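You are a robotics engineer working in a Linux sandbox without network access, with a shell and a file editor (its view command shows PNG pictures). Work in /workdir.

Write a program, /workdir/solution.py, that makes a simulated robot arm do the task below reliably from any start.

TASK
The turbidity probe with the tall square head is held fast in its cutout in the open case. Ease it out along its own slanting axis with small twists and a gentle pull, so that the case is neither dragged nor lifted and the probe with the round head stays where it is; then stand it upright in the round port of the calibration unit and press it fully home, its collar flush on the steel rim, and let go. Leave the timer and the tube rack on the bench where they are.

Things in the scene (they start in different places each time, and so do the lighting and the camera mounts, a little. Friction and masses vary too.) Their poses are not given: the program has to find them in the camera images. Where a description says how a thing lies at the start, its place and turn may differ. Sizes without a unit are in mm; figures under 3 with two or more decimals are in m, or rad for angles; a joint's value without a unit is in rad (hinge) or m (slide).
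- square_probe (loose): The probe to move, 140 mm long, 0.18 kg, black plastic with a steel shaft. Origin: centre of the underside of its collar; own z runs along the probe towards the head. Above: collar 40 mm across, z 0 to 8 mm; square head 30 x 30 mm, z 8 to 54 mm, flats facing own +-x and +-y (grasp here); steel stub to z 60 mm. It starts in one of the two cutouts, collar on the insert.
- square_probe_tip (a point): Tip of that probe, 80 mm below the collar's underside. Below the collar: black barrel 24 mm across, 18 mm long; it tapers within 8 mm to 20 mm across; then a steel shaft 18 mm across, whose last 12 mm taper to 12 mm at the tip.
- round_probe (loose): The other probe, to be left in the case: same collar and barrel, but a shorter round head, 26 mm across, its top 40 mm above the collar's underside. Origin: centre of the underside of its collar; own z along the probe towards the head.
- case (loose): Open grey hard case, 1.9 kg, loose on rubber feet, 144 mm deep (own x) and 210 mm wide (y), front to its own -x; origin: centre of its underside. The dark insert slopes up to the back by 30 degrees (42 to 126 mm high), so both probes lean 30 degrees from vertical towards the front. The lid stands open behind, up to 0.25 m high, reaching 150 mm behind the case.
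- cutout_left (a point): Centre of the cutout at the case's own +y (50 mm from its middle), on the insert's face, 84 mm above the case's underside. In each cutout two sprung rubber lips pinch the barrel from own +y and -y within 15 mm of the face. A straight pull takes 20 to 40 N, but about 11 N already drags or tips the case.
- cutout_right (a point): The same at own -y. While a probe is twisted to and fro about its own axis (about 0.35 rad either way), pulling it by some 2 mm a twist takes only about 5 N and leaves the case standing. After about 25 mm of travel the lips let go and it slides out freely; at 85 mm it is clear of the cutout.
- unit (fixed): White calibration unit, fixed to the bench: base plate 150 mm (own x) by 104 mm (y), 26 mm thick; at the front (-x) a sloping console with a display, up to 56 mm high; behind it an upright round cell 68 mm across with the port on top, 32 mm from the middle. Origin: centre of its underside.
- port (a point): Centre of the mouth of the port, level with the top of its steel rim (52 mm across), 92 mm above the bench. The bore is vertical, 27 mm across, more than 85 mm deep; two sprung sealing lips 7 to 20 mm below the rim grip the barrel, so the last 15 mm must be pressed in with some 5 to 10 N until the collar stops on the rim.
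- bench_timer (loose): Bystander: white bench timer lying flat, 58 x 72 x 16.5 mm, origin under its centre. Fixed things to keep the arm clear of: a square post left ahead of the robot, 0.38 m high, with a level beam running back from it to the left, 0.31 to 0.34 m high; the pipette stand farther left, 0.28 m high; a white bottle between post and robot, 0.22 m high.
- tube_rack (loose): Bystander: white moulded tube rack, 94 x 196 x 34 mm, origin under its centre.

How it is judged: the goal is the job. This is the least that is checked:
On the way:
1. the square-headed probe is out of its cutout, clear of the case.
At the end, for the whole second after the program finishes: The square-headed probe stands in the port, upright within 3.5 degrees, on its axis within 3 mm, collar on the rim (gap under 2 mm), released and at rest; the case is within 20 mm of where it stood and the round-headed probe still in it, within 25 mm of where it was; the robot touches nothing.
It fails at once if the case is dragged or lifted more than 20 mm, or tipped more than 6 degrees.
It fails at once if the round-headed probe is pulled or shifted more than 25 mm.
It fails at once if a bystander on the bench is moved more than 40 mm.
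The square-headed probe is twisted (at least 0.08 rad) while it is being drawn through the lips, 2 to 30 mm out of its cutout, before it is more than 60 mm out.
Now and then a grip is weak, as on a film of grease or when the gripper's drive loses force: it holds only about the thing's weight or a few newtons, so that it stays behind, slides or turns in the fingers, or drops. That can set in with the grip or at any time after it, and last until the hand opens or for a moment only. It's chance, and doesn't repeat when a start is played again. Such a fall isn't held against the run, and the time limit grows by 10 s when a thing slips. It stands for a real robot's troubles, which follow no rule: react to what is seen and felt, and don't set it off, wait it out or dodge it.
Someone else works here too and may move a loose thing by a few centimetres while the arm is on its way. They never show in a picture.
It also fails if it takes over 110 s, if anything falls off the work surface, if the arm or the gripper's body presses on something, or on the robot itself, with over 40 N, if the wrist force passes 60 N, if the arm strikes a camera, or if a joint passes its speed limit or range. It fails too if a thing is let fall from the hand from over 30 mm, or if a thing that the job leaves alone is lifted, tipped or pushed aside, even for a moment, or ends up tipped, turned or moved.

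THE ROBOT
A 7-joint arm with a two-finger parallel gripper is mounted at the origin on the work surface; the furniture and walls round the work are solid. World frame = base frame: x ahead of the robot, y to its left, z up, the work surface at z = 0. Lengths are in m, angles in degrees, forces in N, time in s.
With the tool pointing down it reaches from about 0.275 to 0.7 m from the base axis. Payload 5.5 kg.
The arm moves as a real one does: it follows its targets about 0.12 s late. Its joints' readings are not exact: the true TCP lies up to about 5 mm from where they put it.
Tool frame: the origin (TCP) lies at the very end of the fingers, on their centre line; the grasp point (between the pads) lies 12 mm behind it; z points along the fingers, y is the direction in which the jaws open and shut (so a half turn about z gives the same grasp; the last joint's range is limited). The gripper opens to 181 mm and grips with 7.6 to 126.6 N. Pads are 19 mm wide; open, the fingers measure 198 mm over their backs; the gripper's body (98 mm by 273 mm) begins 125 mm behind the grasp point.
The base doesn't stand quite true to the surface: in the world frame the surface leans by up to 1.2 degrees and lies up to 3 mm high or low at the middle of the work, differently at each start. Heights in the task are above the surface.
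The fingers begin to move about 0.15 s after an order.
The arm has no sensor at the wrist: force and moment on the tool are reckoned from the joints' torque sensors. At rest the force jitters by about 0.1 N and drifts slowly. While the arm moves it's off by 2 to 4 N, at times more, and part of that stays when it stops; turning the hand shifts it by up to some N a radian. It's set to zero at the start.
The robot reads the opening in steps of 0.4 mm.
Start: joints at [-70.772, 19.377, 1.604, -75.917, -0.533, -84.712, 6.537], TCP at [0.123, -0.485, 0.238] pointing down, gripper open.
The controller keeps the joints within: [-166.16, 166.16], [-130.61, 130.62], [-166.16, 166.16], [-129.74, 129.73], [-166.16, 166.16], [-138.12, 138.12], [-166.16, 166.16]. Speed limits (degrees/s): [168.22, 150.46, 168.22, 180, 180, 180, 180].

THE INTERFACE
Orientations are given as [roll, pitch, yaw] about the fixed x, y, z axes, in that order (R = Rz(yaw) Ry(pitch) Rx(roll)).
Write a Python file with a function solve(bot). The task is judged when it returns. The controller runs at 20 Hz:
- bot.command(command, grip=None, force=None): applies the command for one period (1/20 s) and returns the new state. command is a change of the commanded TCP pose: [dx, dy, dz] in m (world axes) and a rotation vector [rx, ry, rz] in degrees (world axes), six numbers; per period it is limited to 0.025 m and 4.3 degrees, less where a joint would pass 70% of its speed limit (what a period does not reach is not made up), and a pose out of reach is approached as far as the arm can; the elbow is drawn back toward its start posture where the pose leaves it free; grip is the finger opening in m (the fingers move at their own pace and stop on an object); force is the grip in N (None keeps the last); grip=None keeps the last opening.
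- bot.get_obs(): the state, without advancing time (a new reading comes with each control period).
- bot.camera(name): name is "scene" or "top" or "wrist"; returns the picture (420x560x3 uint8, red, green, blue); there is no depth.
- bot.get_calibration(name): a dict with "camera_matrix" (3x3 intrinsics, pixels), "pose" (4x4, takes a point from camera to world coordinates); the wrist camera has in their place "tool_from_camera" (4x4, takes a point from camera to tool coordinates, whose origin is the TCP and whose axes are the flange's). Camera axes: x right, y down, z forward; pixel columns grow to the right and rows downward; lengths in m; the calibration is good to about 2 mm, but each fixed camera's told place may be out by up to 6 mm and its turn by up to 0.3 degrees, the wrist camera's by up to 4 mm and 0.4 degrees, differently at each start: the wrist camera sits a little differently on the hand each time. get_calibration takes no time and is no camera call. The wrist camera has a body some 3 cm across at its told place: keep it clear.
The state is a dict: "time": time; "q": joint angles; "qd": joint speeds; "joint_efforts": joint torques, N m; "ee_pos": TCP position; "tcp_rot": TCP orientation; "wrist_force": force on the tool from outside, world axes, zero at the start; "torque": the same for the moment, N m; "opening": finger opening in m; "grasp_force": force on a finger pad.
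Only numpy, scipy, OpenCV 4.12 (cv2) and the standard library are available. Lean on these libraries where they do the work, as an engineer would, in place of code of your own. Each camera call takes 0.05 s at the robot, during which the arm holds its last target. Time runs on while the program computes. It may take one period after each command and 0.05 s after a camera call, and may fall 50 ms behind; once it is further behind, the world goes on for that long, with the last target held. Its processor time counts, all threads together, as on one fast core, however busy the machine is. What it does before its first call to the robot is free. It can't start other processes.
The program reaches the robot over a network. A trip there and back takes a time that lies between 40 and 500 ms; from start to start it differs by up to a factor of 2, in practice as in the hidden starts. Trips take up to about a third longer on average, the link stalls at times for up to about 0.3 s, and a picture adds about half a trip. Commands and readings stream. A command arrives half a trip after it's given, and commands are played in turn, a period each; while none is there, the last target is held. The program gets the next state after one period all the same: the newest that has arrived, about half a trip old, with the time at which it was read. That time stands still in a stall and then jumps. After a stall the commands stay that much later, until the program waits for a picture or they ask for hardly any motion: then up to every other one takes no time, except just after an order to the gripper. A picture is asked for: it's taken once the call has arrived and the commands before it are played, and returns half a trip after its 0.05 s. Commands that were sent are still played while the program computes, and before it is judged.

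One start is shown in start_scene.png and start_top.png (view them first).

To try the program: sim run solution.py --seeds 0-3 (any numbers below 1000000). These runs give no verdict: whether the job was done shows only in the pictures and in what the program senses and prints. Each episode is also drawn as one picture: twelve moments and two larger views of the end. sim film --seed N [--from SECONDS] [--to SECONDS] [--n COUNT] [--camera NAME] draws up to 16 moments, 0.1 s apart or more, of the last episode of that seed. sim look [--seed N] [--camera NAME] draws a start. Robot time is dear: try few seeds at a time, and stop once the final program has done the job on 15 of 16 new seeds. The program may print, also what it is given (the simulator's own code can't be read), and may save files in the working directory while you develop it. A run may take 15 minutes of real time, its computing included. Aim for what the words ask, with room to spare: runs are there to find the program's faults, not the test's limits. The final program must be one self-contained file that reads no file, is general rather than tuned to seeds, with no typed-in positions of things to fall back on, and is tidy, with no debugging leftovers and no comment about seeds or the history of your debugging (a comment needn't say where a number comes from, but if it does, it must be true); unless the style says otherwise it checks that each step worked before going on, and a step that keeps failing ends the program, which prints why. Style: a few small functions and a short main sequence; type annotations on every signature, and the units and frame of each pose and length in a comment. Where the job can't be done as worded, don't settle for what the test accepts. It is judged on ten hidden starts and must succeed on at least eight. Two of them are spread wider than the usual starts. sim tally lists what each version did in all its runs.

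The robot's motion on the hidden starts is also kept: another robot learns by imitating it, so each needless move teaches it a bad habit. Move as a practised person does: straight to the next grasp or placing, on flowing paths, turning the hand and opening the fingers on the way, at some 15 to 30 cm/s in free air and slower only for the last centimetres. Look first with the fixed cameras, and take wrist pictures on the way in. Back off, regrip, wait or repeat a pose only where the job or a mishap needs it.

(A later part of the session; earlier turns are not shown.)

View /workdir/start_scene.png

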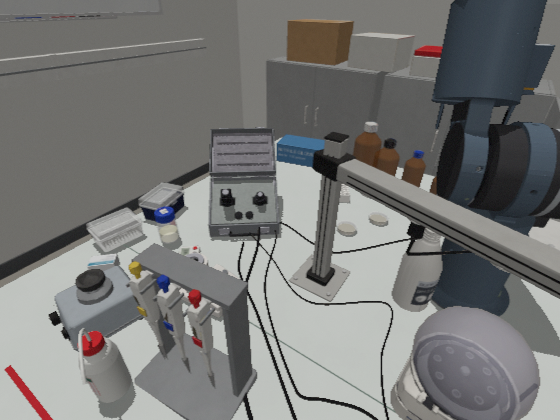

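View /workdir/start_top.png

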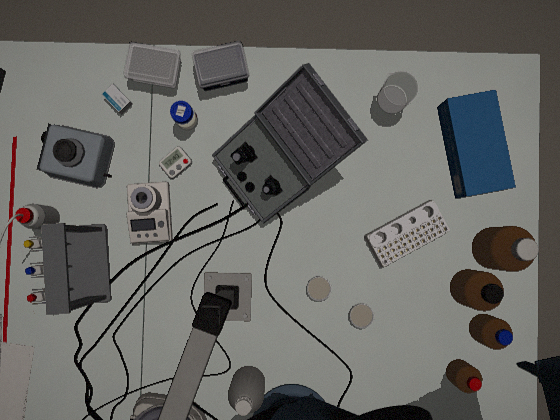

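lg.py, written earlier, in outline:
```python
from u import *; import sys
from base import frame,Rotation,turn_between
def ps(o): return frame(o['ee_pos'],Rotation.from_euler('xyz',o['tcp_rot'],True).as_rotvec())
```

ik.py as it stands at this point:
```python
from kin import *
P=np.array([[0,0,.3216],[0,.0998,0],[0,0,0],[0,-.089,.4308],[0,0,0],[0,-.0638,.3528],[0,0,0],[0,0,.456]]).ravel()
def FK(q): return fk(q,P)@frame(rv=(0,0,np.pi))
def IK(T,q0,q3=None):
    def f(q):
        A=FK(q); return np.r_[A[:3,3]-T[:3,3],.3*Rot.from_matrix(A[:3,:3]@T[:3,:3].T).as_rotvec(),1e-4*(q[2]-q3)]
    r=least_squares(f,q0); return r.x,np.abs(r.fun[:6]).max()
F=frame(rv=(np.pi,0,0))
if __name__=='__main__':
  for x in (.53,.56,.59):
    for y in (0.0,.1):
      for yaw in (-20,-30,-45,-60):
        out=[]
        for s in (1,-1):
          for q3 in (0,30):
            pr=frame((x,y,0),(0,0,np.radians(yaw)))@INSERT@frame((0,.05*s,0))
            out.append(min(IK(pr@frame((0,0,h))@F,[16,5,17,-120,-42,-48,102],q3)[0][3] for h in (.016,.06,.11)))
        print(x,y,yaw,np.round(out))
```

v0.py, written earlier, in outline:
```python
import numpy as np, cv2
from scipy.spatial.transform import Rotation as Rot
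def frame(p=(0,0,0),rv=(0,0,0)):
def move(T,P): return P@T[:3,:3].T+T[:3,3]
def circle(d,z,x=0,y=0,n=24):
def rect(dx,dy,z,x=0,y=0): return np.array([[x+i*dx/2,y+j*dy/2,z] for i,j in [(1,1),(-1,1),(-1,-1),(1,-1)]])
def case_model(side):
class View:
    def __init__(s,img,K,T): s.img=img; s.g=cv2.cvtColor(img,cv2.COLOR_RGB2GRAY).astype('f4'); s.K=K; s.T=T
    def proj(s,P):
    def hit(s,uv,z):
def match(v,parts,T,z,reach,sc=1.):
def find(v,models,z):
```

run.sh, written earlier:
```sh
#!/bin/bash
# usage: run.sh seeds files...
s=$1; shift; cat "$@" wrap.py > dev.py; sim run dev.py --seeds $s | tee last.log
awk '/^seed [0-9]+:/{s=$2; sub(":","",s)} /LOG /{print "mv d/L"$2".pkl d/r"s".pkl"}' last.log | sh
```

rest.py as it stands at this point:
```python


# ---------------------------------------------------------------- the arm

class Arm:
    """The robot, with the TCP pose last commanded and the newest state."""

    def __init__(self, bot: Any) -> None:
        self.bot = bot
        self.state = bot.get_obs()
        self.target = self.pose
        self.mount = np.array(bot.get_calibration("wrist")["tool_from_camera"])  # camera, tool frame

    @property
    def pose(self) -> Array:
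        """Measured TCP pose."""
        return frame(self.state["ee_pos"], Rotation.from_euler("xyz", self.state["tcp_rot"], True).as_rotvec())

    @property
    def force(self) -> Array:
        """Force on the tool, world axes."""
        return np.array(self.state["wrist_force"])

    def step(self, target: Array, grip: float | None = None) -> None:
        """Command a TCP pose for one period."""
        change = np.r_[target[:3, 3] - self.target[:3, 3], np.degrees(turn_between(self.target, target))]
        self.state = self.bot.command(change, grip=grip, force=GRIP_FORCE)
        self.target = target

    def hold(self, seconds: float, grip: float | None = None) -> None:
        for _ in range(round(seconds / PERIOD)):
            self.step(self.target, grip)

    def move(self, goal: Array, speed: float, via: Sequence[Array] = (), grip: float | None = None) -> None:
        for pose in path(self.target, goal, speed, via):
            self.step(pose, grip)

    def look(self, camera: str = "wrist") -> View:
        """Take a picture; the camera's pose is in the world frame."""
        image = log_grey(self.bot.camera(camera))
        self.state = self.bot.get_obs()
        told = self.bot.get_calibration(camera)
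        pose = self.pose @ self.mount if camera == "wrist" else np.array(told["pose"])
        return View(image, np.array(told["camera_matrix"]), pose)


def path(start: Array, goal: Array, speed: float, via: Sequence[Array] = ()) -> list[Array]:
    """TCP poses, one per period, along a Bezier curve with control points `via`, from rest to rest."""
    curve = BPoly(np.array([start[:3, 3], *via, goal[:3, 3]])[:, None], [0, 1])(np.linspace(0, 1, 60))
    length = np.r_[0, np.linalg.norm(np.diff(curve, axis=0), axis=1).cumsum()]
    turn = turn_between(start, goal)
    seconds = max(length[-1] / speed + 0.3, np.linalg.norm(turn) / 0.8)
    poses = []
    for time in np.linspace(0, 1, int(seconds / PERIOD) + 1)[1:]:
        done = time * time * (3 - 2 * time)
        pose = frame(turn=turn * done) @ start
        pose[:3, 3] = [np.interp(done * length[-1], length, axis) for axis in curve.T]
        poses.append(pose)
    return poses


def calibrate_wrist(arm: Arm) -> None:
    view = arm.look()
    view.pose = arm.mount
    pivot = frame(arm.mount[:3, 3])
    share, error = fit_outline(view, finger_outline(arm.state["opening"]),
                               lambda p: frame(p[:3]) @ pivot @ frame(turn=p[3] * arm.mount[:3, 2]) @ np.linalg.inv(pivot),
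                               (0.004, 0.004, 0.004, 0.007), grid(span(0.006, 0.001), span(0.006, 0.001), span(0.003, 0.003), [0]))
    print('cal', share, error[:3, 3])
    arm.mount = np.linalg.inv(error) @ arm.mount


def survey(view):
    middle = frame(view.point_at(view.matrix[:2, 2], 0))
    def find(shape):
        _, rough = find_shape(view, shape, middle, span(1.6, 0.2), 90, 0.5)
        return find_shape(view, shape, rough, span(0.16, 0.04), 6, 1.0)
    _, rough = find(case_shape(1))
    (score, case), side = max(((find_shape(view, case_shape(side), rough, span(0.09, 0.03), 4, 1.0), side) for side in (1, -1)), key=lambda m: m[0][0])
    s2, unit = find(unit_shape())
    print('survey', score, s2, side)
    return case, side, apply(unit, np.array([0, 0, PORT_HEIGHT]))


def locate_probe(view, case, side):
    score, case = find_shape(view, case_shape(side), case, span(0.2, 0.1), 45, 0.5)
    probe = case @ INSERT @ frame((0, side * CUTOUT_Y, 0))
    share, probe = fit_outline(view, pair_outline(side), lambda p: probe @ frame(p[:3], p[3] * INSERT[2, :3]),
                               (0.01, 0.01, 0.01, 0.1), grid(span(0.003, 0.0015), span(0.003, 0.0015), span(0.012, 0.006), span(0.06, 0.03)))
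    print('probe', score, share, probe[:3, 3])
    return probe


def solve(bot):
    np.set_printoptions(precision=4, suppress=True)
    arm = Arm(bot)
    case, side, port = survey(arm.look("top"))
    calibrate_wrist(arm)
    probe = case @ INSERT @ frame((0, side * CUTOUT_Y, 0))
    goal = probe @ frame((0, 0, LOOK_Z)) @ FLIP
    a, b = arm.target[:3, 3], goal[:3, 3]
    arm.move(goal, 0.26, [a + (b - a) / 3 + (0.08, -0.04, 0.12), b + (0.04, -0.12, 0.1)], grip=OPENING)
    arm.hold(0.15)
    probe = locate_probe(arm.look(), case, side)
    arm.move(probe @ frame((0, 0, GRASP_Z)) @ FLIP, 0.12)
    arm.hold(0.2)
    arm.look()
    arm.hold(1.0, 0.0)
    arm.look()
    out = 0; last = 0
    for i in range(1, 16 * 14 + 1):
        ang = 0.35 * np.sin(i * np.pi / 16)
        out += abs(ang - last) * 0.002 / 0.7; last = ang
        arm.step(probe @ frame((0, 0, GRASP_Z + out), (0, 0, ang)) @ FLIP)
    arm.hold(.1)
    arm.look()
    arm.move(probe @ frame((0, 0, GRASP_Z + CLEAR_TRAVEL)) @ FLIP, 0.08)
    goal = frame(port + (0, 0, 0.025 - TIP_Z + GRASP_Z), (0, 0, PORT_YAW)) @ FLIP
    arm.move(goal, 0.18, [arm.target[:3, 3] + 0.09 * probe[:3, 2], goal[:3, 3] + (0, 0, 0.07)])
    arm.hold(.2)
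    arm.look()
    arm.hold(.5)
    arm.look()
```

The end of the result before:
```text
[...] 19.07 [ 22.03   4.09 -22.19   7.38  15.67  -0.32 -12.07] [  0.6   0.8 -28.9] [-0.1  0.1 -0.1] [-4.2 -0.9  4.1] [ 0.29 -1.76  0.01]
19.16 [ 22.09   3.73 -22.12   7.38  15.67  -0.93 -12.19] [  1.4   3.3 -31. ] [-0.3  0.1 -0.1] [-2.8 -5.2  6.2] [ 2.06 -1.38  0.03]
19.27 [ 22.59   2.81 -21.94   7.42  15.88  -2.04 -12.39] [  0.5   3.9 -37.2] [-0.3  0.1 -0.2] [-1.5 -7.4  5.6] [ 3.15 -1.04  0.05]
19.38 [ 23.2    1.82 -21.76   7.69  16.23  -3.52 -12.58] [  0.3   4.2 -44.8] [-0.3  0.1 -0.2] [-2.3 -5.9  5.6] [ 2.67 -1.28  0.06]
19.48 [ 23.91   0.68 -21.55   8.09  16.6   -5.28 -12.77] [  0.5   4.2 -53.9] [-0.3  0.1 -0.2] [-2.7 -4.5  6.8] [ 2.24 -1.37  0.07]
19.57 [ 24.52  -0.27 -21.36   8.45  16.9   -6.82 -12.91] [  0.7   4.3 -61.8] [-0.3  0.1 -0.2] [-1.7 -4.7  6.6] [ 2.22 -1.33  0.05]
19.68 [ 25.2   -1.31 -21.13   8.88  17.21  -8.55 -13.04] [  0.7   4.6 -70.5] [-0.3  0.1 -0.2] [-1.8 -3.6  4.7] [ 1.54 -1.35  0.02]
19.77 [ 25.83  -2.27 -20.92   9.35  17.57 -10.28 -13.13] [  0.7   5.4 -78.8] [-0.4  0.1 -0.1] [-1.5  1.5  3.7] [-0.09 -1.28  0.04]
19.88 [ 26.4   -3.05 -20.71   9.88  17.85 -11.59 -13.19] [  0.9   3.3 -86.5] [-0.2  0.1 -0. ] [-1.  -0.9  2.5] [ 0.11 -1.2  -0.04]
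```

```bash
cd /workdir; cat > fr.py <<'E'
from lg import *
from ik import P as KP, AX, FK
import v0
def jac(q):
    T=np.eye(4); A=[];O=[]
    for a,o,qq in zip(AX,KP.reshape(-1,3),np.radians(q)): T=T@frame(o,np.array(a)*qq); A.append(T[:3,:3]@a); O.append(T[:3,3])
    p=(T@frame((0,0,.456)))[:3,3]
    return np.array([np.r_[np.cross(a,p-o),a] for a,o in zip(A,O)]).T
if __name__=='__main__':
  for s in (2,3):
    o0,L,P=load('r%d'%s); T=ps(o0); R=[]
    for c,g,o in L:
        p=T[:3,3]+c[:3]; T=frame(turn=np.radians(c[3:]))@T; T[:3,3]=p; R.append(T)
    best=[]
    for lag in (3,4,5,6,7):
        X=[];Y=[]
        for i in range(P[2][4]+8,P[5][4]+25):
            o=L[i][2]
            if min(abs(i-p[4]-4) for p in P)<6: continue
            C=R[i-lag]; J=jac(o['q']); e=np.r_[o['ee_pos']-C[:3,3],turn_between(C,ps(o))]
            v=np.array(o['qd']); tau=J[:3].T@(o['wrist_force']-L[P[3][4]][2]['wrist_force'])
            if np.abs(v[[0,2]]).min()<1.5: continue
            B=np.zeros((4,6)); B[:2,:3]=C[:3,:2].T*1e3; B[2:,3:]=C[:3,:2].T*300; 
            X.append(np.hstack([B@J*np.tanh(v/.5)*np.radians(1),B@J*np.radians(v),B@J*tau/1000,B@J*np.radians(1)])[:,[i for i in range(28) if i%7!=6]]); Y.append(B@e)
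        X=np.vstack(X);Y=np.concatenate(Y); c=np.linalg.solve(X.T@X+3*np.eye(24),X.T@Y); best.append((np.std(X@c-Y),np.std(Y),lag,c.reshape(4,6)))
    print(*min(best,key=lambda b:b[0]),sep='\n')
E
python3 fr.py
```

```text
0.44348206979151655
0.949771689226124
4
[[-0.1745 -0.101  -0.1904 -0.1593 -0.2043 -0.1245]
 [ 0.0007 -0.0272 -0.0093 -0.0145 -0.0082 -0.0157]
 [-0.2737  0.0379  0.2884 -0.3022  0.561   0.6224]
 [ 0.1128  0.208  -0.2581  0.1379  0.1789  0.2484]]
0.5547148921823313
1.1928156257836118
7
[[ 0.1212 -0.1202 -0.0213 -0.1012  0.0044 -0.1521]
 [-0.0045  0.0146  0.0068  0.0063  0.0102  0.0363]
 [ 0.2846 -0.375  -0.3272  0.0055  1.2964  0.8334]
 [-0.8385 -0.1021  0.8099 -0.3991 -0.9309  0.125 ]]
```

```bash
cd /workdir; python3 - <<'E'
s=open('rest.py').read(); s=s[:s.index("    arm.hold(0.15)")]
s+='''
    arm.look()
    for pr in (probe @ frame((0,0,.075)), frame((.53,-.01,.14),(0,0,-.7))@frame(turn=(0,-np.pi/6,0))):
        arm.move(pr @ FLIP, 0.12); arm.hold(.3); arm.look(); out=0; last=0
        for comp in (0,0,0.002,0.002):
            for i in range(1, 33):
                ang = 0.35 * np.sin(i * np.pi / 16)
                out += abs(ang - last) * 0.002 / 0.7; d=np.sign(ang-last); last = ang
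                arm.step(pr @ frame((0, -d*comp, out), (0, 0, ang)) @ FLIP)
        arm.hold(.3); arm.look()
'''
open('t1.py','w').write(s)
E
./run.sh 1 base.py t1.py; python3 - <<'E'
from lg import *
P=load('r1')[2]; plot(1,P[3][3]['time'],P[4][3]['time'],'p2.png'); plot(1,P[5][3]['time'],P[6][3]['time'],'p3.png')
cv2.imwrite('a.png',np.vstack([cv2.imread(f)[:660] for f in ('p2.png','p3.png')]))
E
```

View /workdir/a.png

```text
seed 1: ran (23.93 s, 0.32 s of it while the program computed)
  peaks (forces smoothed over 0.04 s; joint_speed as a share of its limit): {'wrist_N': 1.05, 'joint_speed': 0.41}
  printed:
    survey 0.8745641112327576 0.7394704818725586 1
    cal 1.0 [-0.0022 -0.0004 -0.001 ]
    LOG cecde1
seed 1 drawn, picture: /workdir/pics/film_19_1.png
1 run
```

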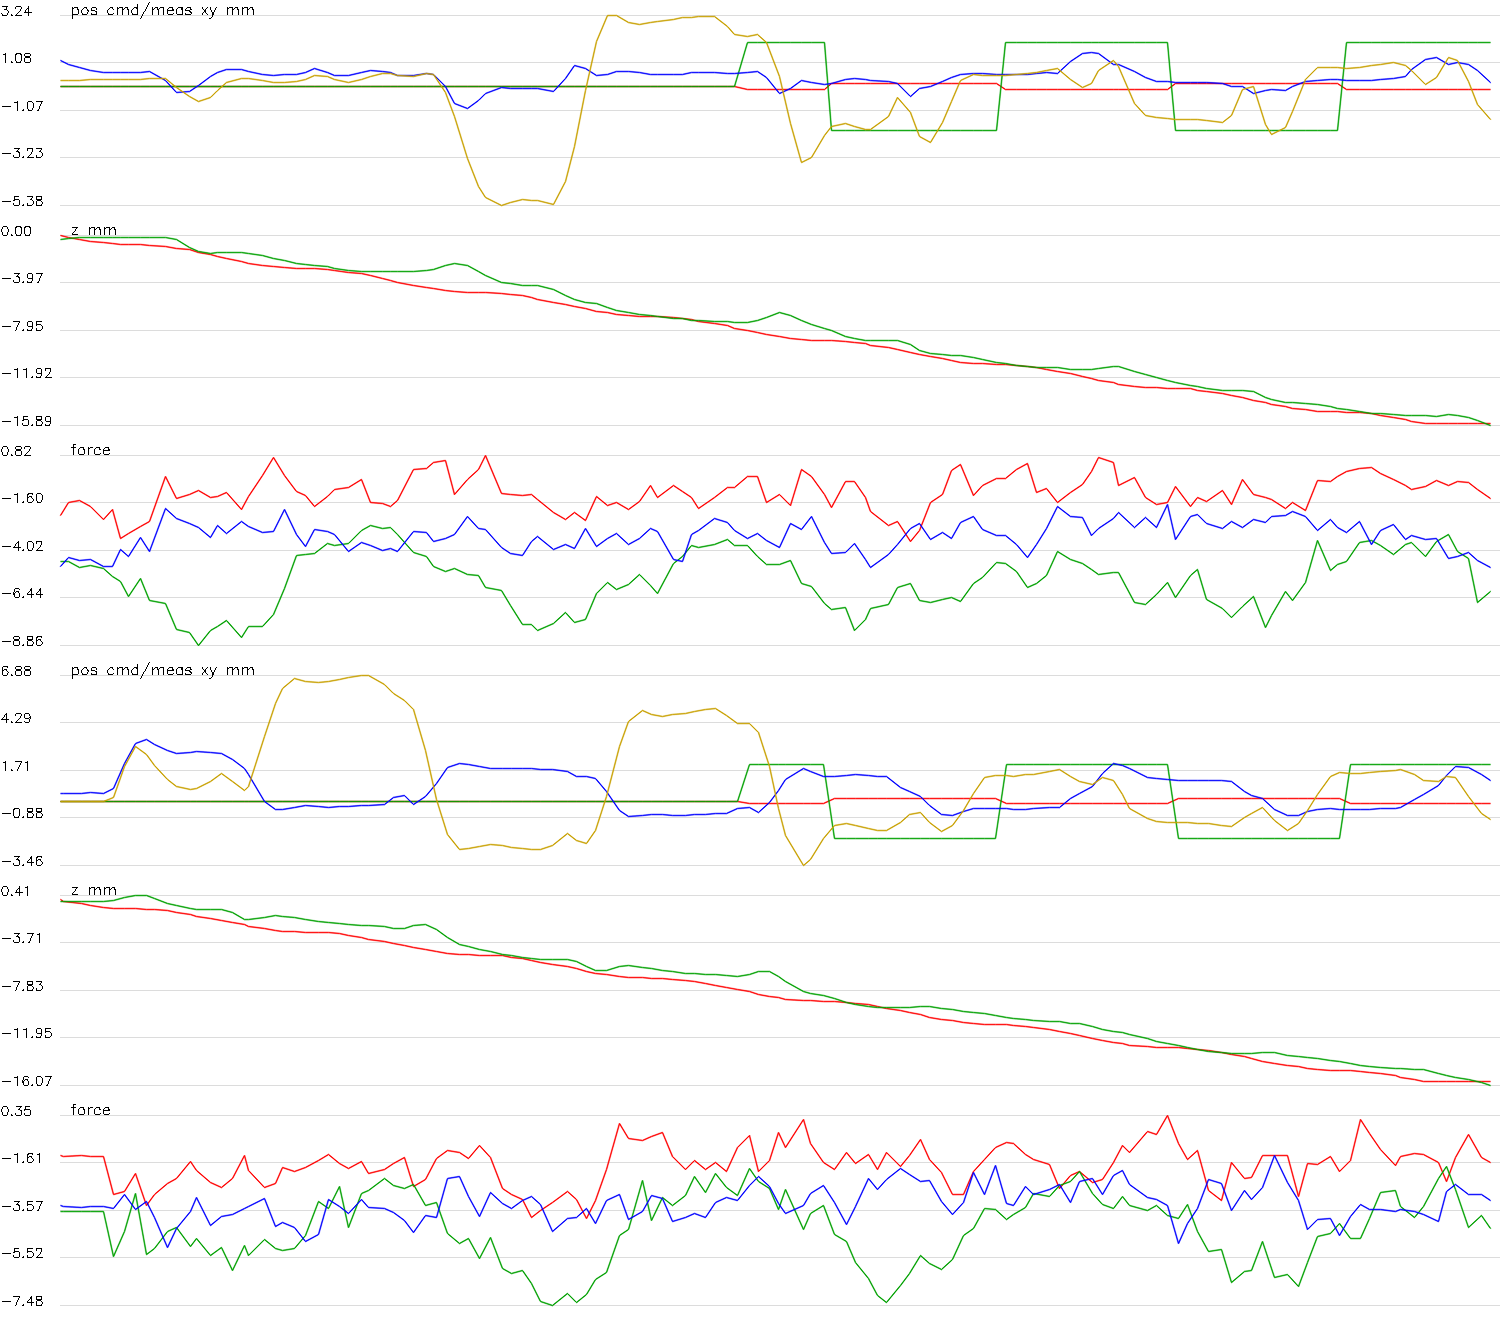

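```bash
cd /workdir; cat > off.py <<'E'
from lg import *
exec(open('base.py').read()); exec(open('rest.py').read())
class Fake:
    def __init__(s,seed): s.o0,s.L,s.P=load('r%d'%seed); s.i=0; s.o=s.o0
    def get_obs(s): return s.o
    def get_calibration(s,n): return [p[2] for p in s.P if p[0]==n][0]
    def camera(s,n): s.o=s.P[s.i][3]; return s.P[s.i][1]
def lk(arm,i): arm.bot.i=i; return arm.look(arm.bot.P[i][0])
E
python3 - <<'E'
from off import *
for s in (2,3):
    arm=Arm(Fake(s)); case,side,port=survey(lk(arm,0)); arm.bot.i=1; calibrate_wrist(arm)
    p0=None
    for i in (2,3,4):
        v=lk(arm,i); p=locate_probe(v,case,side)
        if p0 is None: p0=p
        print(' ',i,((p[:3,3]-p0[:3,3])@p0[:3,:3]*1e3).round(1),np.degrees(turn_between(p0,p)).round(1),'in tool',((np.linalg.inv(arm.pose)@p)[:3,3]*1e3).round(1),arm.state['qd'].round(1))
        for k in range(arm.bot.P[i][4]-2,arm.bot.P[i][4]+2): print('      ',arm.bot.L[k][2]['time'],((arm.bot.L[k][2]['ee_pos']-arm.pose[:3,3])*1e3).round(1), arm.state['time'])
E
```

```text
survey 0.9047067165374756 0.6470170617103577 1
cal 1.0 [-0.0033  0.0033  0.0002]
probe 0.6567414402961731 0.9444444444444444 [0.6211 0.0679 0.0778]
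  2 [0. 0. 0.] [0. 0. 0.] in tool [ -7.8   1.7 110.4] [ 2.3  1.  -3.8  1.3  2.2  0.5 -1.2]
       4.2833 [-3.3 -1.5  5.3] 4.6667
       4.3417 [-3.6  1.5  2.8] 4.6667
       4.7833 [-0.6  0.5 -0.8] 4.6667
       4.8083 [-0.6  0.5 -0.9] 4.6667
probe 0.5666037201881409 0.8555555555555555 [0.6165 0.0696 0.0774]
  3 [-3.8 -2.7  1.7] [-0.  -0.   0.3] in tool [-4.2 -0.5 13.7] [ 0.9  0.4 -1.1 -0.   1.2  0.3 -0.8]
       5.925 [0.2 4.4 5.2] 6.325
       5.975 [0.9 3.3 2.8] 6.325
       6.3417 [-0.1  0.  -0.1] 6.325
       6.4167 [0.5 0.7 0.1] 6.325
probe 0.6011492609977722 0.9 [0.6186 0.0704 0.0783]
  4 [-2.8 -0.4  2.2] [0.  0.  0.3] in tool [-3.5  0.  13.9] [ 1.2  0.6 -1.5  0.5  0.8  0.3 -0.6]
       7.2667 [-0.  0. -0.] 7.6417
       7.3167 [-0.  0. -0.] 7.6417
       7.6917 [-0.  0. -0.] 7.6417
       7.725 [-0.  0. -0.] 7.6417
survey 0.9202786684036255 0.7244535684585571 -1
cal 1.0 [-0.0005  0.0021 -0.0022]
probe 0.7428648471832275 0.9444444444444444 [ 0.5309 -0.0086  0.0759]
  2 [0. 0. 0.] [0. 0. 0.] in tool [ -5.7  -4.8 110.9] [ 3.2  3.  -5.7  0.  -1.2 -0.   0.2]
       3.7917 [ 5.3  0.  10. ] 4.15
       3.8417 [4.4 2.8 7.5] 4.15
       4.2667 [ 0.7 -0.4 -0.6] 4.15
       4.3083 [ 1.3  0.  -0.3] 4.15
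probe 0.634121835231781 0.7666666666666667 [ 0.5326 -0.0043  0.0807]
  3 [1.2 4.4 4.9] [-0.  -0.   0.3] in tool [-0.1 -4.7 12. ] [ 2.5  0.4 -3.2  0.1 -0.   0.3 -2.1]
       5.4083 [1.2 2.6 4.8] 5.7583
       5.45 [1.5 1.8 2.5] 5.7583
       5.8083 [-0.1 -0.2 -0.1] 5.7583
       5.8583 [-0.2 -0.2 -0.2] 5.7583
probe 0.6658222079277039 0.7 [ 0.531  -0.0058  0.0816]
  4 [1.4 2.2 5.8] [-0.  -0.   0.4] in tool [ 1.7  0.3 10.9] [ 3.   1.  -3.5  0.9  1.   0.8 -0.8]
       6.7083 [-0.   0.1 -0. ] 7.0333
       6.7583 [-0.   0.1 -0. ] 7.0333
       7.0917 [ 0. -0. -0.] 7.0333
       7.15 [ 0.  0. -0.] 7.0333
```

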